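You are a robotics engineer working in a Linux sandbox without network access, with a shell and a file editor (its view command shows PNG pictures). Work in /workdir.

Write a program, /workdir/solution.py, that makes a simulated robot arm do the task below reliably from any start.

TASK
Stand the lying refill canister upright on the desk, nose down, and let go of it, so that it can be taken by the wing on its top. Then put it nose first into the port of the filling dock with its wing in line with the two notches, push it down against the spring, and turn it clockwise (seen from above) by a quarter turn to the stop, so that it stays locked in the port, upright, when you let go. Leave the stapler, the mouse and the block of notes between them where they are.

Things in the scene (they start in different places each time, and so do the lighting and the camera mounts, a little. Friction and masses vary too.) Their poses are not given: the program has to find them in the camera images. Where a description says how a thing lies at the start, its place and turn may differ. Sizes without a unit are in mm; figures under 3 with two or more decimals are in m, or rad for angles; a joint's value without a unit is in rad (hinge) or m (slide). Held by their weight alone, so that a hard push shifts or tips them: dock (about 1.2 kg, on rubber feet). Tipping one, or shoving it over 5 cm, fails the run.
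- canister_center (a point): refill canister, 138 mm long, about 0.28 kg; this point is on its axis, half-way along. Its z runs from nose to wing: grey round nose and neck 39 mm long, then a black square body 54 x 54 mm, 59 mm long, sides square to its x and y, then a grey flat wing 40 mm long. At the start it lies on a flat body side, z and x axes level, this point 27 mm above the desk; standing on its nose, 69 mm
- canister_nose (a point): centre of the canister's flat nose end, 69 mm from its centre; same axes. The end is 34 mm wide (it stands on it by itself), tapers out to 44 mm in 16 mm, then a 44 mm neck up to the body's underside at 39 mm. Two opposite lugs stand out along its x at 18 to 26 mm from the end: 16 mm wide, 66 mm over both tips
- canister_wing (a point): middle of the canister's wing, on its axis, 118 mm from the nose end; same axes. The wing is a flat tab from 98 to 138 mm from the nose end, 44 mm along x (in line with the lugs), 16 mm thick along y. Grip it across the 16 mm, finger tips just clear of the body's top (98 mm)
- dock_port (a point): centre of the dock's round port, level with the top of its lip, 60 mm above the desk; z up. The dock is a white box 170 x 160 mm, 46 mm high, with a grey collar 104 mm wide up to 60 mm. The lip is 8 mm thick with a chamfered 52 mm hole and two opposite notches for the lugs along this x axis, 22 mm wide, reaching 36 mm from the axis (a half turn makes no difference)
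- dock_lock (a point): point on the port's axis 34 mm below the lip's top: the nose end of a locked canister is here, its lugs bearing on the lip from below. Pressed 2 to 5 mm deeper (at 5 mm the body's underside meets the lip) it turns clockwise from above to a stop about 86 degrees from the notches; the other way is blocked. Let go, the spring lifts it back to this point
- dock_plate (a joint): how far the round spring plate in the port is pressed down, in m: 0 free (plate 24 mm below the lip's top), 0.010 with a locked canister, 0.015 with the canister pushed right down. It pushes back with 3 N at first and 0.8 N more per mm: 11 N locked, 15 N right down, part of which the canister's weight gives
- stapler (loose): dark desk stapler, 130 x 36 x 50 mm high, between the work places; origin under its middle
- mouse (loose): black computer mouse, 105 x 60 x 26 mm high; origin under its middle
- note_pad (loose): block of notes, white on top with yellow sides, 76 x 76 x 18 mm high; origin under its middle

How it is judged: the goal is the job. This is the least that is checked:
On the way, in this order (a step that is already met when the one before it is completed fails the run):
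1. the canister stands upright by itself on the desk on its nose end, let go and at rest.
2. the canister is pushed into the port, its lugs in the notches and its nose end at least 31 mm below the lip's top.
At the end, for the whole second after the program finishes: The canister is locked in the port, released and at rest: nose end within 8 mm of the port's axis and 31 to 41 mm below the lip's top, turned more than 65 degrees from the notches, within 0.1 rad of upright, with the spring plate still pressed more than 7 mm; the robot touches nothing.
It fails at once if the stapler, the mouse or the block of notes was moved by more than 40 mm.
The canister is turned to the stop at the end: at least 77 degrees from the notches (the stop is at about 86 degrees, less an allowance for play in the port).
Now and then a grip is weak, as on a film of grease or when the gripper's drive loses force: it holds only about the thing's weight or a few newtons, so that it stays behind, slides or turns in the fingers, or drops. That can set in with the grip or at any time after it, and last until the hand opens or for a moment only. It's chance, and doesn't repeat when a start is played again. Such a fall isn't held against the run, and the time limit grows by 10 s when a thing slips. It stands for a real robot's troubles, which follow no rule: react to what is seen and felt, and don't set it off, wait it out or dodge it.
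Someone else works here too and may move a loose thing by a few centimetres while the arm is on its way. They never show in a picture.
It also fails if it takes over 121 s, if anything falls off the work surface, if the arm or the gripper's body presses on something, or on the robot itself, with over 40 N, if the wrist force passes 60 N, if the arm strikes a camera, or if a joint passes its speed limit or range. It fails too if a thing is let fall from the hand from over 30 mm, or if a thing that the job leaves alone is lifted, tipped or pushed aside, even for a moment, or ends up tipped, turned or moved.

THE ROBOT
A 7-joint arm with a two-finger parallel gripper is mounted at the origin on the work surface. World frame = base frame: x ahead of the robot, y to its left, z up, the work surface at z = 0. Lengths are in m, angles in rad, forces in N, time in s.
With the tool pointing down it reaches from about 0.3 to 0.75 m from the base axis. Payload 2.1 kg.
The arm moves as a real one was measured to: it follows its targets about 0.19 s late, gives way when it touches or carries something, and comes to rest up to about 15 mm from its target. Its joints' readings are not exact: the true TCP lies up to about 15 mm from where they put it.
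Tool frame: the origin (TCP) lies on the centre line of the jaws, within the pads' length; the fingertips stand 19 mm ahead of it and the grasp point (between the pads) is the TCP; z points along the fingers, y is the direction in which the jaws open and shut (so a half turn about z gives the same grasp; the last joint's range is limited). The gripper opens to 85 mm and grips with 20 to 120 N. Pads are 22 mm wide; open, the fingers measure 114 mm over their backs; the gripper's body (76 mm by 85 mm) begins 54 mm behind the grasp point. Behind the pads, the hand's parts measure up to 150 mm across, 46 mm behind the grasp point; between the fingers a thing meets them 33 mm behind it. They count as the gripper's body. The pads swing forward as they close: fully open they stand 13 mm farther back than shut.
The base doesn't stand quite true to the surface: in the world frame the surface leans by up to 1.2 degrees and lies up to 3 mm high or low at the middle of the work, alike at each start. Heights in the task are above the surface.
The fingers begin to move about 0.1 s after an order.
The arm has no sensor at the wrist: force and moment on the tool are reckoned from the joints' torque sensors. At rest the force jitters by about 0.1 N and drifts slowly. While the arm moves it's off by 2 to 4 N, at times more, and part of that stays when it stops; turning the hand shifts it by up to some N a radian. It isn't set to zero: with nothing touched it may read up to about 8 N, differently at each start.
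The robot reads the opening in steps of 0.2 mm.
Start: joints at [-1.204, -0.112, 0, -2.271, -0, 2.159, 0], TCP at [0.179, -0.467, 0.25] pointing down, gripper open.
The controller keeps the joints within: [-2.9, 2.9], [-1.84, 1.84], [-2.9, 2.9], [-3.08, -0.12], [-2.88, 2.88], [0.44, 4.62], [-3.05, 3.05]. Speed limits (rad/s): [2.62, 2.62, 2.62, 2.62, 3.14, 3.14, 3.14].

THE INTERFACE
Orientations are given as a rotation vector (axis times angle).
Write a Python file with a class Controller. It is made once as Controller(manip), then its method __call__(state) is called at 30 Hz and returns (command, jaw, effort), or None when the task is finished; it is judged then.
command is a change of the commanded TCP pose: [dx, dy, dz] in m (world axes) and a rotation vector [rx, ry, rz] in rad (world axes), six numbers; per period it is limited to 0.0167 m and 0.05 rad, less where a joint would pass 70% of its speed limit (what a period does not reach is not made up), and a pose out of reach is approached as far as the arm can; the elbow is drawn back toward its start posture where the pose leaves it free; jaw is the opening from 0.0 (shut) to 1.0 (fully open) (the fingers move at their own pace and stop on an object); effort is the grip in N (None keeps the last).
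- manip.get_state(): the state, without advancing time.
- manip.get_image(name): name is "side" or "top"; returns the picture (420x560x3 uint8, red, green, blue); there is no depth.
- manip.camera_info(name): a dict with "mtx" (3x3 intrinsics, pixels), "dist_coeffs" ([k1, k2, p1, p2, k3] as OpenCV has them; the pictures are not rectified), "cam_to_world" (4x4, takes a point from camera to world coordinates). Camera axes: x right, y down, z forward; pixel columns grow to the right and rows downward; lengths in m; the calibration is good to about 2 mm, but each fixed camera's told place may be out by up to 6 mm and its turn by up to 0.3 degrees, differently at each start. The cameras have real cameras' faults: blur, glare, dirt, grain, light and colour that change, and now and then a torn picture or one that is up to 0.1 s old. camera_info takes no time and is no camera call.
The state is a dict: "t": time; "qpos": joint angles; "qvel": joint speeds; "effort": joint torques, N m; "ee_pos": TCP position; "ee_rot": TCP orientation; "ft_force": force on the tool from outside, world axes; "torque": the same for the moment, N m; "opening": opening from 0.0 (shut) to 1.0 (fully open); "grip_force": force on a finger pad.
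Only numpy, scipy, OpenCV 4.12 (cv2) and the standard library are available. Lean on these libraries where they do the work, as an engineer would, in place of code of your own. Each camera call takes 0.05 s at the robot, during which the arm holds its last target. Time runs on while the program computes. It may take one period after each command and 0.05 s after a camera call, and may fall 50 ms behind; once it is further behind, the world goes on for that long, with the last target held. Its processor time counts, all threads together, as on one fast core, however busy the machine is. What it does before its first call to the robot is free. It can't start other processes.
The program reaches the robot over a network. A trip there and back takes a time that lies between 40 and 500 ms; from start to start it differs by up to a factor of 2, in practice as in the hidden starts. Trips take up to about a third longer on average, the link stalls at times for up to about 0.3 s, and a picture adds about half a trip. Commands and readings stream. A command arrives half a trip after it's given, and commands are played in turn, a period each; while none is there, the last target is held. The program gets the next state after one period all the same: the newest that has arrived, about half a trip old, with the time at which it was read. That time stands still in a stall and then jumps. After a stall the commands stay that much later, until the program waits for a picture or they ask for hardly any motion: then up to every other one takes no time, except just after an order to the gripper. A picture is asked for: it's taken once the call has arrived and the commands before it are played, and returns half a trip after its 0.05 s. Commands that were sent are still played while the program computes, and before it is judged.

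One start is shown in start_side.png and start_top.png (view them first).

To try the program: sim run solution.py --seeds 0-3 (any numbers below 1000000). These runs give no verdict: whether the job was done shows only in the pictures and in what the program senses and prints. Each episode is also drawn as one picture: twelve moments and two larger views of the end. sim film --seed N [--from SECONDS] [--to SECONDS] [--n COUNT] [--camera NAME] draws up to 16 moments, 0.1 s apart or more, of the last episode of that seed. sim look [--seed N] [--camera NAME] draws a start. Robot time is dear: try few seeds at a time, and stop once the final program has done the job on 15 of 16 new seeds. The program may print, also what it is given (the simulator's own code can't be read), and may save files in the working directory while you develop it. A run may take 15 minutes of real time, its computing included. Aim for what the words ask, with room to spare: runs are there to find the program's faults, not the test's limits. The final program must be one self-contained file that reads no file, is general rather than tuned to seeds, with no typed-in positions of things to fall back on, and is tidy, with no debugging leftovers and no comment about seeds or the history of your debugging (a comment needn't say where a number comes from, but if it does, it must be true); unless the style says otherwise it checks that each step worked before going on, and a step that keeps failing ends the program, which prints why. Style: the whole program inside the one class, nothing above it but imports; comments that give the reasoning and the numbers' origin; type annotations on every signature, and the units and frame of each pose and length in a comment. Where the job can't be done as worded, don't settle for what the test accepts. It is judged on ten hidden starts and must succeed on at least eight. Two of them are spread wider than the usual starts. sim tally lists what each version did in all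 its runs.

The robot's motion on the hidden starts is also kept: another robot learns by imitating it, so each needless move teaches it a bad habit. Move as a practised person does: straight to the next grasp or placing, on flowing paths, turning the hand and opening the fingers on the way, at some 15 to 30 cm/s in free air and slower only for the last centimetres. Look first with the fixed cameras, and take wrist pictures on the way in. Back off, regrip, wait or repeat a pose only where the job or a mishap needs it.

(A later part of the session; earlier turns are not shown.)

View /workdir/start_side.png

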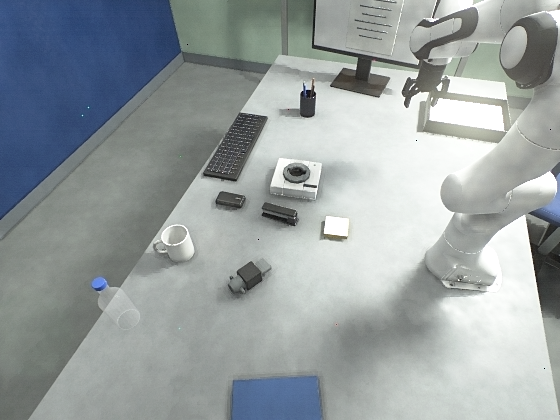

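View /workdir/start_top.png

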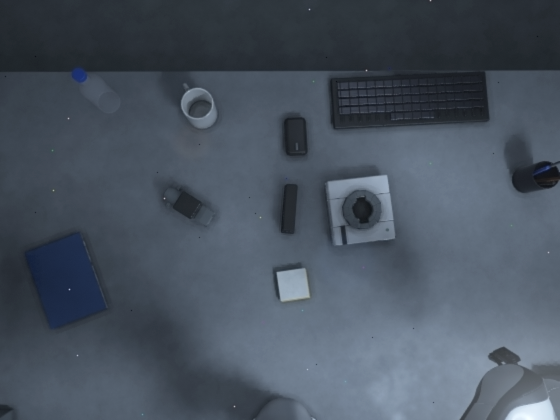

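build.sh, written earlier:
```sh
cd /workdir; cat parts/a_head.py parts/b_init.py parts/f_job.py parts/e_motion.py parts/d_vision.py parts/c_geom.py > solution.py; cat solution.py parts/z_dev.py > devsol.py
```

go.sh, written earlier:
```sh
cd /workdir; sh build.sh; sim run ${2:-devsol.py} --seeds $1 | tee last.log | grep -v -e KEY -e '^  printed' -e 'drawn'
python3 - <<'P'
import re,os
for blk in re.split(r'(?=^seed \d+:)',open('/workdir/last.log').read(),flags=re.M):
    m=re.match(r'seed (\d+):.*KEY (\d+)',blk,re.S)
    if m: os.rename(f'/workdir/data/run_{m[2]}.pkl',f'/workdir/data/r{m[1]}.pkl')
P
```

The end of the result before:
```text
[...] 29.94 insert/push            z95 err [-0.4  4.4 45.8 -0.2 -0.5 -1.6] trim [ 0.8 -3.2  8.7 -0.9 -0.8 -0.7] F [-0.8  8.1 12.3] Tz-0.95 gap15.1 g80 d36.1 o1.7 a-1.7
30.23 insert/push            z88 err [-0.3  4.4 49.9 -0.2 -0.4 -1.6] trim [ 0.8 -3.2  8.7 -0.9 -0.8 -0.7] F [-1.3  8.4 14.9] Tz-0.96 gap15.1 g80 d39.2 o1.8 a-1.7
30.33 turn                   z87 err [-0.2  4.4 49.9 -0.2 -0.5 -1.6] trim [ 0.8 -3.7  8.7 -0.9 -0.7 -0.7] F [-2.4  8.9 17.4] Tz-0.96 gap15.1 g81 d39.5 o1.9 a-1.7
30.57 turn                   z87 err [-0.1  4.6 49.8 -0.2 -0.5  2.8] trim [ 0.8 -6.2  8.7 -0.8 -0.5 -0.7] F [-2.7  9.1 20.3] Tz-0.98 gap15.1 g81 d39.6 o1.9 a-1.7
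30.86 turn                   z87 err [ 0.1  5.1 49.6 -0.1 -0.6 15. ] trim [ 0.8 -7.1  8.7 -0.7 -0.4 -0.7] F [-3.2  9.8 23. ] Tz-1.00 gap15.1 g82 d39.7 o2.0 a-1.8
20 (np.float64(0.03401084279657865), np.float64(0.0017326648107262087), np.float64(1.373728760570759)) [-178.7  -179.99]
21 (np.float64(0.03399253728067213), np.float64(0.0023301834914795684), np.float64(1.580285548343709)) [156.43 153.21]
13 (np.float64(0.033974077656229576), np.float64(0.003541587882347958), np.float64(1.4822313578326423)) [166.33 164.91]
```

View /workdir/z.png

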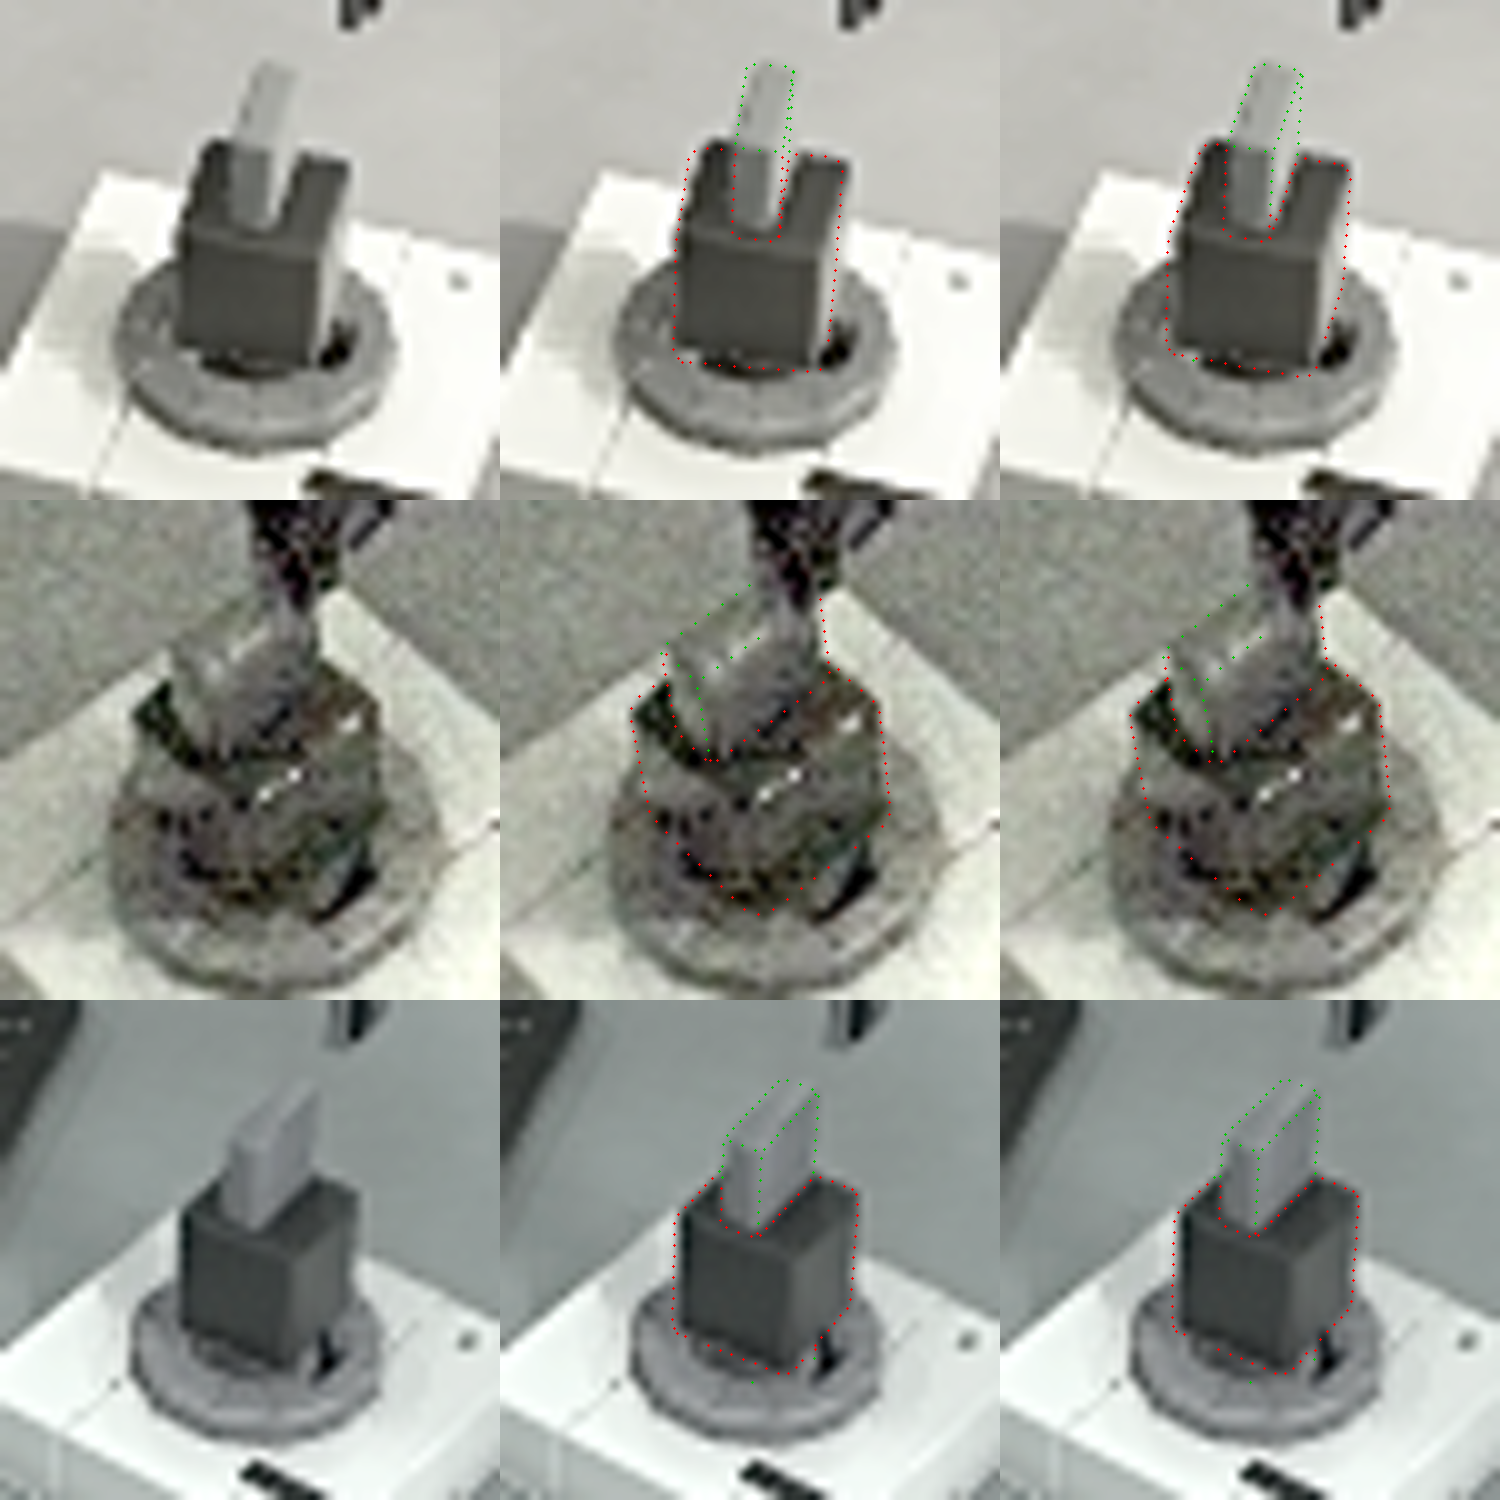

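```bash
cd /workdir && sh build.sh; wc -l parts/* solution.py; cat parts/a_head* parts/b_init* parts/f_job*
```

```bash
cd /workdir && cat parts/e_motion*; cat parts/z_dev.py; cat go.sh summ.py show.py
```

```text
    98 parts/a_head.py
    68 parts/b_init.py
   202 parts/c_geom.py
   335 parts/d_vision.py
   239 parts/e_motion.py
   342 parts/f_job.py
    36 parts/z_dev.py
  1284 solution.py
  2604 total
from collections import deque
from collections.abc import Callable, Generator, Iterator, Sequence
from itertools import chain, product
from operator import itemgetter
from typing import Any, NamedTuple

import cv2
import numpy as np
from scipy.interpolate import BPoly
from scipy.ndimage import binary_dilation, gaussian_filter1d
from scipy.spatial import ConvexHull
from scipy.spatial.transform import Rotation


class Controller:
    """Stands the canister up, takes it by the wing and locks it in the dock.

    Units are m, rad, s and N unless a comment says otherwise. A pose is a 4x4 matrix from a
    thing's own frame to the world (base) frame. The frames:
      hand      the tool frame: z along the fingers, y the way the jaws move
      canister  origin at canister_center, z from nose to wing, x along the lugs
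      dock      origin on the desk under the port, z up, x along the notches
      desk      the world frame, leaned and raised so that z = 0 is the true surface

    The cameras and the joints are each off by up to about 10 mm, while the lugs have 3 mm of
    play. So one Kalman filter estimates all these errors along with the poses of the things.
    It is fed with the edges of the dock, the canister and the hand itself in the pictures, and
    with what contacts prove (the canister is centred in the jaws, it rests on the desk).
    """

    class Shape(NamedTuple):
        """Convex solids, with sample points on their edges (m, the thing's own frame)."""
        corners: list[np.ndarray]  # vertices of each solid
        tones: np.ndarray          # brightness class of each solid
        planes: np.ndarray         # faces: outward normal and offset
        first: np.ndarray          # index of each solid's first face
        points: np.ndarray         # edge samples
        along: np.ndarray          # direction of the edge at each sample
        faces: np.ndarray          # normals of the two faces that meet at each sample

    class View(NamedTuple):
        """One rectified picture."""
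        camera: str
        gradient: np.ndarray  # about 1 long on a clear edge
        shade: np.ndarray     # logarithm of the brightness

    class Edges(NamedTuple):
        """The edge samples of a thing that one camera should see."""
        points: np.ndarray   # m, the thing's own frame
        normals: np.ndarray  # unit vectors in the picture, toward the brighter side
        signed: np.ndarray   # False where either side may be the brighter one
        weights: np.ndarray

    class Failure(Exception):
        """A step keeps failing, so the program ends."""

    class Mishap(Exception):
        """A step went wrong in a way that looking again and repeating it can mend."""

    Steps = Generator[np.ndarray, None, Any]  # yields one command a period

    # ---- The things (m), from the task's description.
    HALF_LENGTH = 0.069   # canister's centre to either end
    HALF_BODY = 0.027     # half the side of its square body
    BODY_TOP = 0.029      # canister frame z of the body's top, 98 mm from the nose end
    WING_THICKNESS = 0.016
    LIP_HEIGHT = 0.060    # dock frame z of the lip's top
    # Depths of the nose end below the lip's top.
    LUG_DEPTH = 0.018     # the lugs meet the lip
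    PLATE_DEPTH = 0.024   # the nose meets the spring plate
    LOCK_DEPTH = 0.034    # locked
    FULL_DEPTH = 0.039    # the body meets the lip
    STOP_ANGLE = np.radians(86)
    BLACK, GREY, WHITE, ARM = range(4)  # brightness classes; the desk is grey

    # ---- The arm: Franka's modified Denavit-Hartenberg table (a, d, alpha). With this tool
    # length it reproduces the reported TCP pose from the reported joint angles.
    LINKS = ((0, 0.333, 0), (0, 0, -np.pi / 2), (0, 0.316, np.pi / 2), (0.0825, 0, np.pi / 2),
             (-0.0825, 0.384, -np.pi / 2), (0, 0, np.pi / 2), (0.088, 0, np.pi / 2))
    TOOL_LENGTH = 0.2614
    JOINT_MIN = np.array([-2.9, -1.84, -2.9, -3.08, -2.88, 0.44, -3.05])
    JOINT_MAX = np.array([2.9, 1.84, 2.9, -0.12, 2.88, 4.62, 3.05])
    JOINT_SPEED = np.array([2.62, 2.62, 2.62, 2.62, 3.14, 3.14, 3.14])
    STROKE = 0.085
    PERIOD = 1 / 30

    # ---- The filter's state. Six numbers are a shift (m) and a rotation vector (rad).
    CAMERA = {"top": slice(0, 6), "side": slice(6, 12)}  # error of the told pose, camera frame
    JOINTS = slice(12, 19)    # error of the joint readings
    DESK = slice(19, 22)      # height in the middle of the work, lean about world x and y
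    DOCK = slice(22, 25)      # x, y and yaw, desk frame
    CANISTER = slice(25, 31)  # departure from self.anchor, canister frame
    # The start estimate. The joints' errors and the desk's lean came out alike in all trial
    # runs; these are their fit to the pictures of those runs. The filter refines them.
    CALIBRATION = np.array([0.0] * 12 + [-0.010, 0.014, 0.016, -0.002, 0.017, 0.005, 0.005]
                           + [-0.003, 0.009, 0.008] + [0.0] * 9)
    SPREAD = np.array([0.003] * 12 + [0.004] * 7 + [0.0015, 0.003, 0.005] + [1.0] * 9)
    WORK_MIDDLE = np.array([0.525, 0.0, 0.0])  # world frame, half-way through the arm's reach

    # ---- Vision. The thresholds lie well under what true matches scored in trial pictures.
    PICTURE_SIZE = (560, 420)  # px
    REACH = (0.25, 0.8)        # m from the base axis: where things are looked for
    FAR = 9.0                  # m: the depth of a ray that meets nothing
    FEWEST_EDGES = 12          # edge samples that a camera must see for its view to count
    EDGE_NOISE = 1.5           # px; more than one sample's scatter, as neighbours err alike
    GOOD_FIT = 0.14            # mean edge strength
    GOOD_LIKENESS = 0.4        # correlation of the shades with the canister's tones

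    # ---- Motion.
    SPEED = 0.3          # m/s at the fastest point of a path in free air
    TURN_SPEED = 1.25    # rad/s; the interface allows 1.5
    JOINT_SHARE = 0.5    # of the joints' speed limits; the interface cuts commands at 0.7
    ARM_LAG = 0.19       # s
    GRIP = 80.0          # N; the canister weighs under 3 N, so there is plenty to spare
    WEAK_GRIP = 25.0     # N; a sound grip reads about 80, a failing drive about 9
    HOVER = 0.02         # m between the nose end and the desk or the lip while looking
    MOST_TRIM = np.array([0.02] * 3 + [0.08] * 3)  # m and rad
    # World directions (three shifts, three turns) in which the arm's shortfall is made up.
    EVERYWHERE, NOWHERE = np.ones(6), np.zeros(6)
    SIDEWAYS = np.array([1, 1, 0, 1, 1, 1])  # while feeling downward
    CENTRING = np.array([1, 1, 0, 1, 1, 0])  # while pressing and turning
    STIFFNESS = 650.0    # N/m up and down, measured by pressing on the desk
    WEIGHT = 2.75        # N
    TOUCH = 4.0          # N
    PRESS = 7.0          # N
    STOP_TORQUE = 0.7    # N m
    TIME_LIMIT = 117.0   # s; the job must end within 121 s
    TRIES = 6

    def __init__(self, manip: Any) -> None:
        # The shapes come first: computing is free until the first call to the robot.
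        self.canister_shape, self.dock_shape = self._canister_shape(), self._dock_shape()
        self.hand_shapes = [self._hand_shape(gap) for gap in np.linspace(0, self.STROKE, 44)]
        self.arm_shapes = self._arm_shapes()
        self.manip = manip
        self.cameras = {name: manip.camera_info(name) for name in self.CAMERA}
        self.state = manip.get_state()

        self.x, self.cov = self.CALIBRATION.copy(), np.diag(self.SPREAD ** 2)
        self.carrier = self._desk  # gives the world pose of what the canister moves with
        self.anchor = np.eye(4)    # the canister's nominal pose in its carrier's frame

        self.posture = self.state["qpos"]
        self.home = self._reading()  # world pose from which the hand hides nothing
        self.goal = self.home        # world pose where the true hand should be now
        self.sent = deque([self.home] * 60, maxlen=60)  # commanded world poses, one a period
        self.joints = self.posture   # joint angles that the last command stands for
        self.haste = 0.0             # largest share of a joint's speed limit that it asked for
        self.trim = np.zeros(6)      # how far (m, rad; world axes) the arm falls short of them
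        self.delay = 15              # periods from a command to the reading that shows it
        self.jaw = 1.0
        self.held_gap = 0.0          # m between the pads while they hold the canister, else 0
        self.rested = np.eye(4)      # world pose in which the canister last rested
        self.steps = self._job()

    def __call__(self, state: dict[str, Any]) -> tuple[np.ndarray, float, float] | None:
        self.state = state
        try:
            if state["t"] > self.TIME_LIMIT:
                raise self.Failure("the time is up")
            return next(self.steps), self.jaw, self.GRIP
        except StopIteration:
            return None
        except self.Failure as failure:
            print(f"Gave up at {state['t']:.1f} s: {failure}.")
            return None

    # ------------------------------------------------------------------ the job

    def _job(self) -> Steps:
        """Do whichever steps remain; after a mishap, see where the canister is and go on."""
        self._survey()
        for _ in range(self.TRIES):
            try:
                if self._canister(self.x)[2, 2] < 0.7:
                    yield from self._stand_up()
                in_port = yield from self._take_wing()
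                if not in_port:
                    yield from self._carry()
                yield from self._insert()
                stopped = yield from self._turn()
                yield from self._check_lock(stopped)
                return
            except self.Mishap as mishap:
                reason = str(mishap)
            print(f"At {self.state['t']:.1f} s {reason}.")
            yield from self._recover()
            if self._locked(False):
                return
        raise self.Failure(f"{self.TRIES} tries failed; in the last, {reason}")

    def _rests(self) -> list[np.ndarray]:
        """How the canister may rest (desk frame): as at the start, on a lug, or on its nose."""
        flat = self._pose((0, 0, self.HALF_BODY), (np.pi / 2, 0, 0))
        # A lug stands 6 mm proud of the body, 72 mm from the edge on which the body then rests.
        return [flat, self._pose((0, 0, 0.0025), (-0.083, 0, 0)) @ flat @ self._pose(turn=(0, 0, np.pi / 2)),
                self._pose((0, 0, self.HALF_LENGTH))]

    def _survey(self) -> None:
        """Find the dock and the lying canister before the arm moves."""
        for _ in range(3):
            top, began = self._view("top"), self.state["t"]
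            views = [top, self._view("side")]
            # A picture takes one and a half network trips and 0.05 s.
            trip = np.clip((self.state["t"] - began - 0.05) / 1.5, 0.04, 0.6)
            self.delay = round((trip + self.ARM_LAG) / self.PERIOD) + 2
            self.x, self.cov = self.CALIBRATION.copy(), np.diag(self.SPREAD ** 2)
            if self._find_dock(views) and self._find_canister(views, self._rests()[:1]):
                self._fit_hand(views)
                self._take_stock()
                return
        raise self.Failure("the dock and the canister can't both be made out in the pictures")

    def _look_again(self) -> Steps:
        """Find the resting canister afresh just before a grasp: someone may have moved it."""
        for _ in range(2):
            views = yield from self._look()
            found = self._find_resting(views, self._turned(self._canister(self.x), range(-30, 31, 10)), 0.05)
            self._take_stock()
            if found:
                return
        raise self.Mishap("the canister wasn't where it should be")

    def _look_at_held(self) -> Steps:
        """See how the canister sits in the fingers, and how it stands to the dock."""
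        for _ in range(2):
            views = yield from self._look()
            self._fit_dock(views)
            found = self._find_held(views)
            self._take_stock()
            if found:
                return
        print("The held canister doesn't show clearly; going on by feel.")

    def _grip(self, width: float) -> Steps:
        """Close on a part of the canister that is `width` (m) wide, and check that it is there."""
        self.jaw, gaps = 0.0, []
        for _ in range(75):
            yield from self._hold(self.PERIOD)
            gaps.append(self.state["opening"] * self.STROKE)
            if len(gaps) > self.delay and gaps[-1] < width + 0.004 and gaps[-3] - gaps[-1] < 0.0005:
                break
        if abs(gaps[-1] - width) > 0.004:
            raise self.Mishap(f"the fingers closed to {1000 * gaps[-1]:.0f} mm, not {1000 * width:.0f} mm")
        self.held_gap, self.rested = gaps[-1], self._canister(self.x)

        # The pads have pushed the canister to their middle and squared it to themselves.
        across = abs(self._canister(self.x)[:3, :3].T @ self._hand(self.x)[:3, 1]) > 0.7
        self._loosen(self.CANISTER, np.r_[np.where(across, 0.006, 0.0007), np.where(across, 0.008, 0.05)])
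        self._hand_over(self._hand)

        def off_centre(x: np.ndarray) -> np.ndarray:
            pose = np.linalg.inv(self._hand(x)) @ self._canister(x)
            return pose[1, [*np.flatnonzero(~across), 3]]

        self._constrain(off_centre, (0.003, 0.003, 0.0003))

    def _release(self, gap: float, lift: float = 0.0) -> Steps:
        """Open the fingers to `gap` (m) and wait until they have left the canister.

        First the strain is taken off the arm, with the hand `lift` (m) higher than it is, so
        that nothing springs away.
        """
        start, self.held_gap = self.goal, 0.0
        strain = self._step(start, self._raised(self._hand(self.x), lift))
        count = 4 + round(np.linalg.norm(strain[:3]) / 0.004)
        for share in np.arange(1, count + 1) / count:
            yield self._tick(self._stepped(start, share * strain), self.NOWHERE)
        gripped, self.jaw = self.state["opening"] * self.STROKE, gap / self.STROKE
        self._hand_over(self._desk)
        self.rested = self._canister(self.x)
        for _ in range(60):
            if self.state["opening"] * self.STROKE > min(gripped + 0.003, gap - 0.003):
                return
            yield from self._hold(self.PERIOD)
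        raise self.Failure("the fingers don't open")

    def _lift(self, path: Iterator[np.ndarray]) -> Steps:
        """Carry the canister along world poses. If the grip fails early on, put it back."""
        start, weak = self.goal, 0
        for pose in path:
            weak = weak + 1 if self.state["grip_force"] < self.WEAK_GRIP else 0
            away = self._step(start, pose)
            if weak >= 3 and np.hypot(*away[:2]) < 0.12 and np.hypot(*away[3:5]) < 0.8:
                via = [self._raised(start, away[2])[:3, 3], start[:3, 3]]
                yield from self._lower(self._path(self._raised(start, -0.025), via, 0.06, (0, 0.35)))
                yield from self._release(self.STROKE)
                raise self.Mishap("the grip went weak")
            yield self._travel(pose)

    def _stand_up(self) -> Steps:
        """Take the lying canister by its body, tip it nose down and stand it where it lay."""
        grasp, standing = self._plan_standing_up()
        over = self._over_body(self._canister(self.x) @ grasp)
        # Stay over the things on the desk (up to 60 mm high) until nearly there.
        yield from self._move(over, [self._raised(over, 0.07)[:3, 3]])
        yield from self._look_again()
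        yield from self._reach(self._canister(self.x) @ grasp)
        yield from self._grip(2 * self.HALF_BODY)

        yaw = np.arctan2(standing[1, 0], standing[0, 0])
        standing = self._standing(self._canister(self.x)[:3, 3], yaw)
        over = self._holding(self._raised(standing, self.HOVER))
        # The ends swing 71 mm about the centre, so it rises before and while it tips.
        via = [self._raised(self.goal, 0.11)[:3, 3], self._raised(over, 0.06)[:3, 3]]
        yield from self._lift(self._path(over, via, turning=(0.12, 0.88)))
        yield from self._look_at_held()
        yield from self._set_down(standing)
        yield from self._release(self.STROKE)

    def _lower(self, path: Iterator[np.ndarray]) -> Generator[np.ndarray, None, bool]:
        """Follow world poses down until something bears the load. Returns whether it does.

        Motion alone may shift the force reading by 4 N, so the hand must have stalled as well.
        """
        force, heights = self.state["ft_force"][2], []
        for goal in path:
            heights.append(self.state["ee_pos"][2])
            load = self.state["ft_force"][2] - force
            lead = self.state["ee_pos"][2] - self.sent[-self.delay][2, 3]
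            stalled = len(heights) > 5 and heights[-5] - heights[-1] < 0.001 and lead > 0.003
            if load > (self.TOUCH if stalled else 3 * self.TOUCH):
                return True
            yield self._tick(goal, self.SIDEWAYS * (load < 0.5 * self.TOUCH))
        return False

    def _set_down(self, pose: np.ndarray) -> Steps:
        """Lower the held canister to a world pose on the desk, until the desk takes its weight."""
        # The arm is soft: the command must go some 25 mm too far to press with a few newtons.
        target = self._holding(pose)
        path = self._path(self._raised(target, -0.045), [target[:3, 3]] * 2, 0.035, (0, 0.15))
        felt = yield from self._lower(path)

        def height(x: np.ndarray) -> np.ndarray:
            return (np.linalg.inv(self._desk(x)) @ self._canister(x))[2, 3:] - self.HALF_LENGTH

        # Unless it has slid in a weak grip, the touch tells how high the hand truly is.
        if felt and abs(height(self.x)[0]) < 0.005:
            self._constrain(height, (0.001,))

    def _take_wing(self) -> Generator[np.ndarray, None, bool]:
        """Take the upright canister by its wing. Returns whether it is in the port already."""
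        depth, off_axis, angle = self._port_place()
        in_port = off_axis < 0.02
        pose = self._canister(self.x)
        if not in_port:
            # Let go, it has settled flat on its nose.
            pose = self._standing(pose[:3, 3], np.arctan2(pose[1, 0], pose[0, 0]))
            self._set_canister(pose, (0.003, 0.003, 0.0005, 0.005, 0.005, 0.05))
        # Either way round will do; choose with the quarter turn at the dock in mind.
        sides, routes = [], []
        for side, half in product((1, -1), (0, np.pi)):
            turns = (angle, self.STOP_ANGLE) if in_port else (0, self.STOP_ANGLE)
            sides.append(side)
            routes.append([self._raised(pose @ self._wing_grasp(side), 0.04)]
                          + [self._in_port(0, turn + half) @ self._wing_grasp(side) for turn in turns])
        grasp = self._wing_grasp(sides[self._rate(routes)[0].argmin()])
        # Back out along the fingers and rise; turn once they are over the body; stop over the wing.
        over = self._raised(pose @ grasp, 0.042)
        clear = self._raised(self.goal @ self._pose((0, 0, -0.04)), 0.03)[:3, 3]
        clear[2] = min(clear[2], self.goal[2, 3] + 0.06) if self.goal[2, 3] < over[2, 3] else self.goal[2, 3]
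        via = [clear, (*clear[:2], over[2, 3] + 0.03), self._raised(over, 0.03)[:3, 3]]
        yield from self._move(over, via, turning=(0.25, 1))
        if not in_port:
            yield from self._look_again()
        self.jaw = 0.048 / self.STROKE  # 16 mm to spare each side, and little left to close
        yield from self._reach(self._canister(self.x) @ grasp)
        yield from self._grip(self.WING_THICKNESS)
        return in_port

    def _carry(self) -> Steps:
        """Carry the canister over the things in between, to hang over the port."""
        routes = [[self._holding(self._in_port(-self.HOVER, half + turn)) for turn in (0, self.STOP_ANGLE)]
                  for half in (0, np.pi)]
        over = routes[self._rate(routes)[0].argmin()][0]
        # The nose passes about 100 mm over the desk: twice the stapler's height.
        # It comes straight down at the end, so the joints' friction is set as for going in.
        via = [self._raised(pose, height)[:3, 3] for pose, height in
               ((self.goal, 0.11), (self.goal, 0.11), (over, 0.03), (over, 0.06), (over, 0.06))]
        yield from self._lift(self._path(over, via, turning=(0.1, 0.8)))
        yield from self._look_at_held()

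    def _aligned(self, depth: float, angle: float) -> np.ndarray:
        """World pose of the hand for _in_port(depth, angle), or its half turn if that is nearer."""
        poses = [self._holding(self._in_port(depth, angle + half)) for half in (0, np.pi)]
        return poses[np.argmax([pose[:3, 0] @ self.goal[:3, 0] for pose in poses])]

    def _overload(self, free: float) -> float:
        """Upward force (N) on the canister beyond the spring's; `free` is the reading in the air."""
        pressed = self._port_place()[0] - self.PLATE_DEPTH
        spring = np.interp(pressed, (-0.002, 0.002, 0.015), (0, 4.6, 15))
        return self.state["ft_force"][2] - free - spring

    def _insert(self) -> Steps:
        """Put the nose into the port, the lugs through the notches, and push it right down."""
        self.free = self.state["ft_force"][2]
        for _ in range(3):
            depth, _, angle = self._port_place()
            if depth < self.LUG_DEPTH + 0.003:
                entry = self._aligned(0.008, 0)
                above = self._raised(entry, 0.008 - min(depth, 0))[:3, 3]
                for goal in self._path(entry, [above, above], 0.05, (0, 0.6)):
                    if self._overload(self.free) > self.PRESS:
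                        break
                    yield self._tick(goal, self.SIDEWAYS)
            if (yield from self._push()):
                return
            yield from self._move(self._raised(self._hand(self.x), self._port_place()[0] + self.HOVER), speed=0.1)
            yield from self._look_at_held()
        raise self.Failure("the lugs don't go through the notches")

    def _push(self) -> Generator[np.ndarray, None, bool]:
        """Push down by feel; if the lugs land on the lip, circle and twist until they drop in."""
        line, stuck, firm = self.goal, 0.0, 0
        for _ in range(round(12 / self.PERIOD)):
            depth, overload = self._port_place()[0], self._overload(self.free)
            firm = firm + 1 if overload > 0.7 * self.PRESS else 0
            if firm >= 3 and depth > self.LOCK_DEPTH - 0.001:
                return True
            if stuck > 6 or (firm >= 3 and depth < 0.008):
                break
            searching = depth < self.PLATE_DEPTH + 0.007 * (firm >= 3) and (stuck or firm >= 3)
            stuck += self.PERIOD * bool(searching)
            line = self._raised(line, -np.clip(0.006 * (self.PRESS - overload), -0.02, 0.04) * self.PERIOD)
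            # The arm sticks for some 4 mm, so the circle grows past the lugs' 3 mm of play.
            radius = min(0.004 * stuck, 0.009)
            circle = (radius * np.cos(4 * stuck), radius * np.sin(4 * stuck), 0, 0, 0, 12 * radius * np.sin(6.5 * stuck))
            free = not stuck and depth < self.PLATE_DEPTH
            yield self._tick(self._stepped(line, circle), self.SIDEWAYS * free)
        return False

    def _turn(self) -> Generator[np.ndarray, None, bool]:
        """Turn the pressed canister clockwise to the stop and let go. Returns whether it was felt."""
        start, axis = self.goal, self._dock(self.x)[:3, 2]
        pivot = self._pose(self.goal[:3, 3] + self._canister(self.x)[:3, 3] - self._hand(self.x)[:3, 3])
        first, torque = self._port_place()[2], self.state["torque"][2]

        def turned(angle: float) -> np.ndarray:
            return pivot @ self._pose(turn=(first - angle) * axis) @ np.linalg.inv(pivot) @ start

        # Briskly to the stop, then slowly on until the hand stalls against it. Friction in the
        # port takes up to 0.6 N m, so the torque alone doesn't tell.
        angle = max(first, self.STOP_ANGLE)
        count = int((angle - first) / self.PERIOD) + 12
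        brisk = first + (angle - first) * (1 - np.cos(np.linspace(0, np.pi, count))) / 2
        slow = angle + np.arange(0, 0.2, 0.15 * self.PERIOD)
        reached, stopped = [], False
        for angle in np.r_[brisk, slow]:
            reached.append(self._port_place()[2])
            strain = self.state["torque"][2] - torque
            stalled = len(reached) > self.delay and reached[-1] - reached[-4] < 0.006
            there = reached[-1] > self.STOP_ANGLE - 0.1
            if strain > self.STOP_TORQUE * (1 if stalled and there else 3):
                # Weak fingers are prised apart by the wing, and then the hand's turn proves nothing.
                stopped = there and self.state["opening"] * self.STROKE < self.held_gap + 0.002
                break
            yield self._tick(turned(angle), self.CENTRING)
        yield from self._release(0.06, self.FULL_DEPTH - self.LOCK_DEPTH)
        return stopped

    def _locked(self, stopped: bool) -> bool:
        """Whether the canister, as last seen, is locked. `stopped`: the hand felt the stop.

        The cameras read its turn up to 5 degrees low, so a felt stop needs less of them.
        """
        depth, off_axis, angle = self._port_place()
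        least = self.STOP_ANGLE - np.radians(11 if stopped else 5)
        if off_axis > 0.008 or depth < self.LOCK_DEPTH - 0.003 or angle < least:
            return False
        print(f"Locked at {self.state['t']:.1f} s, seen {np.degrees(angle):.0f} degrees from the notches.")
        return True

    def _check_lock(self, stopped: bool) -> Steps:
        """Rise clear of the wing and see that the canister has stayed down, at the stop."""
        yield from self._move(self._raised(self.goal, 0.07), speed=0.2)
        views = yield from self._look()
        if not (self._find_in_port(views) and self._locked(stopped)):
            raise self.Mishap("the canister wasn't seen locked at the stop")

    def _recover(self) -> Steps:
        """Let go, rise, and find the canister: close by, or else from the start pose."""
        carrying, self.held_gap = self.held_gap > 0, 0.0
        yield from self._hold((self.delay + 4) * self.PERIOD)
        self._take_stock()
        if carrying and self.state["opening"] * self.STROKE > 0.005 and self.state["grip_force"] > 2:
            # Some other part of it is between the fingers: put it down rather than drop it.
            yield from self._lower(self._path(self._raised(self.goal, -self.goal[2, 3]), speed=0.05))
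            yield from self._release(self.STROKE)
        self.jaw = 1.0
        self._hand_over(self._desk)
        self._set_canister(self.rested, [0.01] * 6)
        if self.goal[2, 3] < 0.2:
            yield from self._move(self._raised(self.goal, min(0.1, 0.2 - self.goal[2, 3])), speed=0.2)
        views = yield from self._look()
        near_dock = np.linalg.norm((self._dock(self.x) - self.goal)[:2, 3]) < 0.06
        found = near_dock and self._find_in_port(views)
        if found or self._find_resting(views, self._turned(self.rested, range(-30, 31, 10)), 0.03):
            self._take_stock()
            return
        self._take_stock()
        yield from self._move(self.home, [self._raised(self.goal, 0.08)[:3, 3]])
        for _ in range(3):
            yield from self._hold(self.ARM_LAG)
            views = [self._view(camera) for camera in self.CAMERA]
            self._take_stock()
            if self._find_in_port(views) or self._find_canister(views, self._rests()):
                return
        raise self.Failure("the canister can't be found at rest on the desk or in the port")
```

```text

    # ------------------------------------------------------------------ planning

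    def _follow(self, poses: np.ndarray, periods: float) -> tuple[np.ndarray, np.ndarray]:
        """Foretell the joint angles along hand paths, given as world poses [step, path].

        A step takes about `periods`. The robot's controller was measured to take least-squares
        steps, and to draw joints 2 to 6 back to their start by 2% a period where it is free to.
        Also returns by how much (m, rad) each path's end is missed.
        """
        joints, course = np.tile(self.joints, (poses.shape[1], 1)), []
        for pose in poses:
            links = self._links(joints)
            axes, levers = links[:, :7, :3, 2], links[:, 7:, :3, 3] - links[:, :7, :3, 3]
            jacobian = np.concatenate([np.cross(axes, levers), axes], axis=2).swapaxes(1, 2)
            pull = 0.02 * periods * (self.posture - joints) * (0, 1, 1, 1, 1, 1, 0)
            wanted = self._step(links[:, 7], pose)[..., None] - jacobian @ pull[..., None]
            damped = jacobian @ jacobian.swapaxes(1, 2) + 1e-4 * np.eye(6)
            joints = joints + pull + (jacobian.swapaxes(1, 2) @ np.linalg.solve(damped, wanted))[..., 0]
            course.append(joints)
        return np.array(course), np.linalg.norm(self._step(self._links(joints)[:, 7], poses[-1]), axis=1)

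    def _efforts(self, poses: np.ndarray, course: np.ndarray, speed: float) -> np.ndarray:
        """Least time (s) for each step of hand paths (world poses) at up to `speed` (m/s)."""
        steps = self._step(poses[:-1].reshape(-1, 4, 4), poses[1:].reshape(-1, 4, 4))
        steps = np.linalg.norm(steps.reshape(*poses[1:].shape[:2], 2, 3), axis=3) / (speed, self.TURN_SPEED)
        turns = abs(np.diff(course, axis=0)) / (self.JOINT_SHARE * self.JOINT_SPEED)
        return np.concatenate([steps, turns], axis=2).max(axis=2)

    def _rate(self, routes: Sequence[Sequence[np.ndarray]]) -> tuple[np.ndarray, np.ndarray]:
        """Cost (about the seconds taken) of routes through hand poses (world frame) from here.

        Also returns the joint angles at each route's poses, as [pose, route].
        """
        stops = np.array([[self.goal, *route] for route in routes]).swapaxes(0, 1)
        poses, parts = [stops[0]], 10
        for start, end in zip(stops, stops[1:]):
            step = self._step(start, end)
            for share in np.arange(1, parts + 1) / parts:
                pose = start.copy()
                pose[:, :3, :3] = Rotation.from_rotvec(share * step[:, 3:]).as_matrix() @ start[:, :3, :3]
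                pose[:, :3, 3] += share * step[:, :3]
                poses.append(pose)
        poses = np.array(poses)
        course, missed = self._follow(poses, 6)
        # Keep 0.3 rad from the joints' limits, and farther from the singular poses: the elbow is
        # straight at -0.47 rad of joint 4, the wrist at pi of joint 6.
        low, high = self.JOINT_MIN + 0.3, self.JOINT_MAX - 0.3
        high[3], low[5], high[5] = -1.15, 1.0, 3.9
        strain = np.maximum(np.maximum(low - course, course - high), 0).max(axis=0).sum(axis=1)
        strain += 0.5 * np.maximum(0.4 - abs(course[..., 5] - np.pi), 0).max(axis=0)
        cost = self._efforts(poses, course, self.SPEED).sum(axis=0) + 15 * strain + 50 * missed
        return cost, course[parts::parts]

    def _in_port(self, depth: float, angle: float) -> np.ndarray:
        """World pose of the canister, nose `depth` (m) below the lip, turned clockwise by `angle`."""
        height = self.LIP_HEIGHT - depth + self.HALF_LENGTH
        return self._dock(self.x) @ self._pose((0, 0, height), (0, 0, -angle))

    def _port_place(self) -> tuple[float, float, float]:
        """The canister's nose depth (m), distance from the port's axis (m) and clockwise turn (rad)."""
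        pose = np.linalg.inv(self._dock(self.x)) @ self._canister(self.x)
        nose = pose[:3, 3] - self.HALF_LENGTH * pose[:3, 2]
        angle = (np.pi / 4 - np.arctan2(pose[1, 0], pose[0, 0])) % np.pi - np.pi / 4
        return self.LIP_HEIGHT - nose[2], np.hypot(*nose[:2]), angle

    def _standing(self, place: np.ndarray, yaw: float) -> np.ndarray:
        """World pose of the canister on its nose, on the desk under a world point (m)."""
        x, y, _ = self._apply(np.linalg.inv(self._desk(self.x)), place)
        return self._desk(self.x) @ self._pose((x, y, self.HALF_LENGTH), (0, 0, yaw))

    @classmethod
    def _raised(cls, pose: np.ndarray, height: float) -> np.ndarray:
        """A world pose raised by `height` (m)."""
        return cls._stepped(pose, (0, 0, height, 0, 0, 0))

    def _over_body(self, grasp: np.ndarray) -> np.ndarray:
        """Hand pose behind a body grasp (world poses), with the open fingers over the canister's top."""
        return self._raised(grasp @ self._pose((0, 0, -0.04)), 0.035)

    def _plan_standing_up(self) -> tuple[np.ndarray, np.ndarray]:
        """Choose the body grasp (canister frame) and the pose to stand the canister in (world).

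        The hand leans over the wing by 15 to 45 degrees, so after the quarter turn it leans the
        other way by 75 to 45 degrees. The grasp point is 10 mm short of the canister's centre,
        which keeps the body's edge off the fingers' links. A hand that will end up nearly level
        grips 11 mm nearer to the wing, which keeps the wrist that much higher.
        """
        lying = self._canister(self.x)
        up = np.round(lying[2, :3])  # the canister's axis that points up
        notches = self.x[self.DOCK][2]
        plans, routes, extra = [], [], []
        # A wing that stands on edge reaches 14 mm higher, so then the hand must lean less.
        for lean in np.radians((15, 20, 25, 35, 45) if up[1] else (15, 20, 30)):
            for side in (1, -1):
                ahead = -np.cos(lean) * up - np.sin(lean) * np.array([0, 0, 1])
                across = side * np.cross(up, (0, 0, 1))
                grasp = self._pose(-0.010 * ahead + (0, 0, 0.011 * (lean < 0.5)))
                grasp[:3, :3] = np.column_stack([np.cross(across, ahead), across, ahead])
                for yaw in np.radians(range(0, 360, 15)):
                    standing = self._standing(lying[:3, 3], yaw)
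                    plans.append((grasp, standing))
                    routes.append([self._over_body(lying @ grasp), self._raised(standing, self.HOVER) @ grasp,
                                   self._raised(standing @ self._wing_grasp(1), 0.04)])
                    extra.append(0.3 * abs(np.sin(yaw - notches)))
        # The hand may go on to the wing turned either way.
        routes += [[*route[:2], route[2] @ self._pose(turn=(0, 0, np.pi))] for route in routes]
        cost, joints = self._rate(routes)
        cost += np.tile(extra, 2)
        # Keep the wrist over the things on the desk: the dock, at 60 mm, is the highest near by.
        links = self._links(joints[1])
        lowest = np.min([(links[:, i, 2, :3] @ np.vstack(shape.corners).T).min(1) + links[:, i, 2, 3]
                         for i, shape in self.arm_shapes.items()], axis=0)
        cost += 50 * np.maximum(0.1 - lowest, 0) + 500 * np.maximum(0.065 - lowest, 0)
        # Among the handiest routes, prefer one that leaves the canister in a camera's sight.
        best = np.argsort(cost)[:24]
        for i in best:
            poses = lying, self._raised(plans[i % len(plans)][1], self.HOVER)
            for pose, angles in zip(poses, joints[:, i]):
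                sights = [self._in_sight(camera, pose, self._robot(angles, 0.8)) for camera in self.CAMERA]
                cost[i] += 4 * max(0.6 - max(sights), 0) - np.dot(sights, (0.4, 0.8))
        return plans[best[cost[best].argmin()] % len(plans)]

    def _wing_grasp(self, side: int) -> np.ndarray:
        """Hand pose in the canister frame: finger tips (19 mm ahead) 5 mm over the body's top."""
        return self._pose((0, 0, self.BODY_TOP + 0.024), (np.pi, 0, 0) if side > 0 else (0, np.pi, 0))

    # ------------------------------------------------------------------ motion

    def _reading(self) -> np.ndarray:
        """World pose of the hand as the robot reports it."""
        return self._pose(self.state["ee_pos"], self.state["ee_rot"])

    def _tick(self, goal: np.ndarray, learn: np.ndarray) -> np.ndarray:
        """The command that takes the true hand to a world pose.

        Friction and load leave the arm some millimetres short of its commands. The shortfall is
        learned by comparing the reading with the command that it answers to, in the world
        directions where `learn` is 1. In contact, learning would only build up force.
        """
        if self.held_gap and self.state["opening"] * self.STROKE < self.held_gap - 0.006:
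            raise self.Mishap("the canister slipped out of the fingers")
        reading, lever = self._reading(), np.array([1, 1, 1, 0.25, 0.25, 0.25])  # m to the wrist
        surprise = (self._step(reading, self.sent[-self.delay]) - self.trim) * lever * learn
        # Along the motion, a shortfall can't be told from mere lateness; nor at all at speed.
        motion = self._step(self.sent[-self.delay - 6], self.sent[-self.delay + 3]) * lever * learn / (9 * self.PERIOD)
        surprise -= motion * (motion @ surprise) / (motion @ motion + 0.02 ** 2)
        calm = np.clip(2 - np.linalg.norm(motion) / 0.06, 0, 1)
        self.trim = np.clip(self.trim + 0.12 * calm * surprise / lever, -self.MOST_TRIM, self.MOST_TRIM)
        self.goal = goal
        command = self._step(self.sent[-1], self._stepped(goal, self._step(self._hand(self.x), reading) + self.trim))
        command /= max(1, np.linalg.norm(command[:3]) / 0.016, np.linalg.norm(command[3:]) / 0.048)
        self.sent.append(self._stepped(self.sent[-1], command))
        joints = self._follow(np.array([[self.sent[-1]]]), 1)[0][0, 0]
        self.joints, self.haste = joints, max(abs(joints - self.joints) / (self.JOINT_SPEED * self.PERIOD))
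        return command

    def _travel(self, goal: np.ndarray) -> np.ndarray:
        """Like _tick, on a long move: friction changes sides, so only the load's sag is kept."""
        sag = np.array([0, 0, bool(self.held_gap) * self.WEIGHT / self.STIFFNESS, 0, 0, 0])
        self.trim += 0.08 * (sag - self.trim)
        return self._tick(goal, self.NOWHERE)

    def _hold(self, seconds: float) -> Steps:
        """Keep the present command."""
        for _ in range(round(seconds / self.PERIOD)):
            yield self._tick(self.goal, self.NOWHERE)

    def _path(self, end: np.ndarray, via: Sequence[np.ndarray] = (), speed: float = SPEED,
              turning: tuple[float, float] = (0, 1)) -> Iterator[np.ndarray]:
        """World poses of the hand, one a period, on a Bezier curve from the goal to `end`.

        `via` are the curve's inner control points (m, world frame), `speed` its top speed (m/s)
        and `turning` the stretch of it (0 to 1) in which the hand turns.
        """
        start, turn = self.goal, self._step(self.goal, end)[3:]
        curve = BPoly(np.array([start[:3, 3], *via, end[:3, 3]])[:, None], [0, 1])

        def pose(share: float) -> np.ndarray:
            turned = np.interp(share, turning, (0, 1))
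            turned = (turned + turned ** 2 * (3 - 2 * turned)) / 2
            return self._stepped(start, (*curve(share) - start[:3, 3], *turned * turn))

        shares = np.linspace(0, 1, 25)
        samples = np.array([[pose(share)] for share in shares])
        efforts = self._efforts(samples, self._follow(samples, 2.5)[0], speed)[:, 0]
        times = np.r_[0, np.cumsum(gaussian_filter1d(efforts, 1.5) + 1e-6)]
        # Speed up and slow down smoothly, over half a second each.
        count = int(times[-1] / self.PERIOD) + 1
        pace = np.convolve(np.ones(count), np.hanning(17)[1:-1])
        progress, clock, rate = np.r_[0, np.cumsum(pace) / pace.sum()], 0.0, 1.0
        while clock < len(pace):
            # Where a joint gets faster than foreseen, near a singular pose, the clock slows down.
            rate = np.clip(rate * min(1.1, (self.JOINT_SHARE + 0.05) / (self.haste + 1e-6)), 0.1, 1)
            clock += rate
            yield pose(np.interp(np.interp(clock, range(len(progress)), progress), times / times[-1], shares))

    def _move(self, end: np.ndarray, via: Sequence[np.ndarray] = (), speed: float = SPEED,
              turning: tuple[float, float] = (0, 1)) -> Steps:
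        """Move through free air to a world pose; the arguments are those of _path."""
        for pose in self._path(end, via, speed, turning):
            yield self._travel(pose)

    def _reach(self, grasp: np.ndarray) -> Steps:
        """Go in along the fingers to a grasp (world pose), feeling for anything in the way."""
        force = self.state["ft_force"]
        distance = np.linalg.norm(grasp[:3, 3] - self.goal[:3, 3])
        via = [grasp[:3, 3] - share * distance * grasp[:3, 2] for share in (0.7, 0.35)]
        for pose in chain(self._path(grasp, via, 0.1, (0, 0.6)), [grasp] * (self.delay + 20)):
            if (force - self.state["ft_force"]) @ grasp[:3, 2] > 12:
                raise self.Mishap("the fingers met something on the way in")
            # The reading is late and so are the fingers: the last millimetres are done by then.
            left = np.linalg.inv(grasp) @ self._hand(self.x)[:, 3]
            if pose is grasp and abs(left[1]) < 0.003 and np.linalg.norm(left[:3]) < 0.008:
                return
            yield self._tick(pose, self.EVERYWHERE)

    def _look(self) -> Generator[np.ndarray, None, list[View]]:
        """Let the arm come to rest, and take pictures with the cameras that see the canister."""
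        yield from self._hold(self.ARM_LAG)
        pose = self.goal @ np.linalg.inv(self._hand(self.x)) @ self._canister(self.x) if self.held_gap \
            else self._canister(self.x)
        sights = {camera: self._in_sight(camera, pose, self._robot(self.joints, self.jaw)) for camera in self.CAMERA}
        views = [self._view(camera) for camera, sight in sights.items() if sight >= min(0.25, max(sights.values()))]
        self._fit_hand(views)
        return views

    def _take_stock(self) -> None:
        """With the arm at rest, let the next move begin from where the hand truly is."""
        # A shortfall beyond what friction explains is of commands that the robot cut short.
        shortfall = self._step(self._reading(), self.sent[-1])
        self.goal, self.trim = self._hand(self.x), np.clip(shortfall, -self.MOST_TRIM / 2, self.MOST_TRIM / 2)
        self.sent.extend([self._stepped(self._reading(), self.trim)] * self.sent.maxlen)
        self.joints = self.state["qpos"]
        self.joints = self._follow(np.array([[self.sent[-1]]]), 0)[0][0, 0]

    def _holding(self, pose: np.ndarray) -> np.ndarray:
        """World pose of the hand that puts the held canister at a world pose."""
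        return pose @ np.linalg.inv(self._canister(self.x)) @ self._hand(self.x)

import pickle, time, traceback
Base=Controller
class Rec:
    def __init__(s,m): s.m=m; s.pics=[]
    def camera_info(s,n): return s.m.camera_info(n)
    def get_state(s): return s.m.get_state()
    def get_image(s,n):
        im=s.m.get_image(n); s.pics.append((n,im,s.m.get_state())); return im
class Controller(Base):
    def __init__(s,m):
        s.log=[]; s.ev=[]; s.notes=[]
        super().__init__(Rec(m))
        for n in('_find_dock','_find_canister','_find_resting','_find_held','_find_in_port','_fit_hand','_plan_standing_up'): s.wrap(n)
    def _fit(s,*a):
        r=super()._fit(*a); s.notes.append('%s%.2f'%(a[2].__name__[1],r)); return r
    def _likeness(s,*a):
        r=super()._likeness(*a); s.notes.append('L%.2f'%r); return r
    def wrap(s,n):
        f=getattr(s,n)
        def g(*a):
            t=time.process_time(); pre=(s.x.copy(),s.cov.copy(),s.anchor.copy(),s.carrier.__name__)
            s.notes=[]; r=f(*a)
            s.ev.append(dict(n=n,t=s.state['t'],r=r,cpu=time.process_time()-t,pre=pre,post=(s.x.copy(),s.cov.copy(),s.anchor.copy(),s.carrier.__name__),npic=len(s.manip.pics),cams=[v.camera for v in a[0]] if a else [],st=s.state,args=a[1:],notes=' '.join(s.notes)))
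            return r
        setattr(s,n,g)
    def __call__(s,st):
        try: r=super().__call__(st)
        except Exception: print(traceback.format_exc()); r=None
        g=s.steps; names=[]
        while g is not None and hasattr(g,'gi_code'): names.append(g.gi_code.co_name[1:]); g=g.gi_yieldfrom
        s.log.append(dict(st=st,goal=s.goal,cmd=s.sent[-1],trim=s.trim.copy(),x=s.x,anchor=s.anchor,carrier=s.carrier.__name__,jaw=s.jaw,ph='/'.join(names[1:])))
        if r is None:
            k=int(abs(s.cameras['top']['cam_to_world'][0][3])*1e6)
            pickle.dump(dict(log=s.log,ev=s.ev,pics=s.manip.pics,info=s.cameras,delay=s.delay),open('/workdir/data/run_%d.pkl'%k,'wb'));print('KEY',k)
        return r
cd /workdir; sh build.sh; sim run ${2:-devsol.py} --seeds $1 | tee last.log | grep -v -e KEY -e '^  printed' -e 'drawn'
python3 - <<'P'
import re,os
for blk in re.split(r'(?=^seed \d+:)',open('/workdir/last.log').read(),flags=re.M):
    m=re.match(r'seed (\d+):.*KEY (\d+)',blk,re.S)
    if m: os.rename(f'/workdir/data/run_{m[2]}.pkl',f'/workdir/data/r{m[1]}.pkl')
P
from dev import *
import sys
from solution import Controller as C
np.set_printoptions(precision=1)
for seed in sys.argv[1:]:
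    d=pickle.load(open(f'data/r{seed}.pkl','rb'));L=d['log'];c=C(Fake(d['info'],None,L[0]['st']));S=np.array([1e3]*3+[57.3]*3)
    def setc(x,a,car,st): c.x,c.anchor,c.carrier,c.state=x,a,getattr(c,car),st
    out=[];ph=None;t0=0
    pp=[]
    for i,l in enumerate(L):
        setc(l['x'],l['anchor'],l['carrier'],l['st']);p=l['ph']
        top=[w for w in('reach','grip','lift','set_down','release','insert','turn','check_lock','recover','move') if w in p]
        top=top[0] if top else ph
        if top!=ph:
            out.append('%s %.1f'%(top,l['st']['t']))
            if ph=='grip': out[-1]='[err %s] '%(C._step(L[i-4]['goal'],c._hand(c.x))[:3]*1e3)+out[-1]
            ph=top
        if 'insert' in p or 'turn' in p: pp.append((*c._port_place(),'turn' in p,l['st']['t'],l['st']['torque'][2]))
    print(seed,'delay',d['delay'],' | '.join(out))
    if pp:
        pp=np.array(pp);a=pp[pp[:,3]==0];b=pp[pp[:,3]==1]
        print('   off at depth -10,0,8,16,30:',np.array([a[np.argmax(a[:,0]>k/1e3),1]*1e3 for k in(-10,0,8,16,30)]),'t on lip %.1f'%(((a[:,0]>.014)&(a[:,0]<.021)).sum()/30),*(('depth %.1f'%(b[:,0].max()*1e3),'off max %.1f'%(b[:,1].max()*1e3),'angle %.1f'%(b[:,2].max()*57.3),'tq %.1f'%(b[:,5].max()-b[0,5])) if len(b) else ()))
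    o=[]
    for e in d['ev']:
        if e['n'] in('_find_resting','_find_held','_fit_hand'):
            setc(e['pre'][0],e['pre'][2],e['pre'][3],e['st']);a=c._canister(c.x);h=c._hand(c.x)
            setc(e['post'][0],e['post'][2],e['post'][3],e['st']);b=c._canister(c.x);H=c._hand(c.x)
            if e['n']=='_fit_hand': o.append('\n   %.1f %s %s dh%s'%(e['t'],''.join(k[0] for k in e['cams']),e['notes'],C._step(h,H)[:3]*1e3))
            else: o.append('%s %s %s dc%s'%(e['n'][6:],e['r'],e['notes'],C._step(a,b)*S if e['t']>2 else ''))
    print('  ',*o,'\n   dq',c.x[12:22]*1e3)
from dev import *
import sys
from solution import Controller as C
np.set_printoptions(precision=1,suppress=True,linewidth=220)
seed=sys.argv[1];every=int(sys.argv[2]) if len(sys.argv)>2 else 6
t0,t1=(float(sys.argv[3]),float(sys.argv[4])) if len(sys.argv)>3 else (0,999)
d=pickle.load(open(f'data/r{seed}.pkl','rb'));m=Fake(d['info'],None,d['log'][0]['st']);c=C(m)
def setc(x,anchor,car,st): c.x,c.anchor,c.carrier,c.state=x,anchor,getattr(c,car),st
print('delay',d['delay']);ph=None;k=0
S=np.array([1e3]*3+[57.3]*3)
for i,l in enumerate(d['log']):
    st=l['st'];setc(l['x'],l['anchor'],l['carrier'],st)
    k=0 if l['ph']!=ph else k+1;ph=l['ph']
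    if every and k%every==0 and t0<=st['t']<=t1:
        dp,off,an=c._port_place()
        print('%.2f'%st['t'],l['ph'][-22:].ljust(22),'z%.0f'%(l['goal'][2,3]*1e3),'err',C._step(l['goal'],c._hand(c.x))*S,'trim',l['trim']*S,'F',st['ft_force'],'Tz%.2f'%st['torque'][2],'gap%.1f g%.0f'%(st['opening']*85,st['grip_force']),'d%.1f o%.1f a%.1f'%(dp*1e3,off*1e3,an*57.3) if off<.05 else '')
T=[]
for e in d['ev']:
    if e['n'] in('_plan_standing_up','_find_canister','_find_in_port'): continue
    setc(e['pre'][0],e['pre'][2],e['pre'][3],e['st']);a=c._canister(c.x);h=c._hand(c.x)
    setc(e['post'][0],e['post'][2],e['post'][3],e['st']);b=c._canister(c.x);H=c._hand(c.x)
    print('%.1f'%e['t'],e['n'],e['cams'],e['r'],e['notes'],'cpu %.2f'%e['cpu'],'dcan',C._step(a,b)*S,'dhand',C._step(h,H)[:3]*1e3,'dq',c.x[12:19]*1e3,'desk',c.x[19:22]*1e3)
    if e['n'] in('_find_resting','_find_held') and e['t']>2:
        for n,im,_ in e['npic']*[0] and d['pics'][e['npic']-len(e['cams']):e['npic']]:
            (hs,_),*o=c._surroundings()
            T.append(tile(c,n,im,[(c.canister_shape,b,c._surroundings()),(hs,H,o+[(c.canister_shape,b)])],b[:3,3],r=50,k=3,label='%s %.1f %s'%(e['n'],e['t'],e['r'])))
sheet(T,5,f'z{seed}.png')
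```

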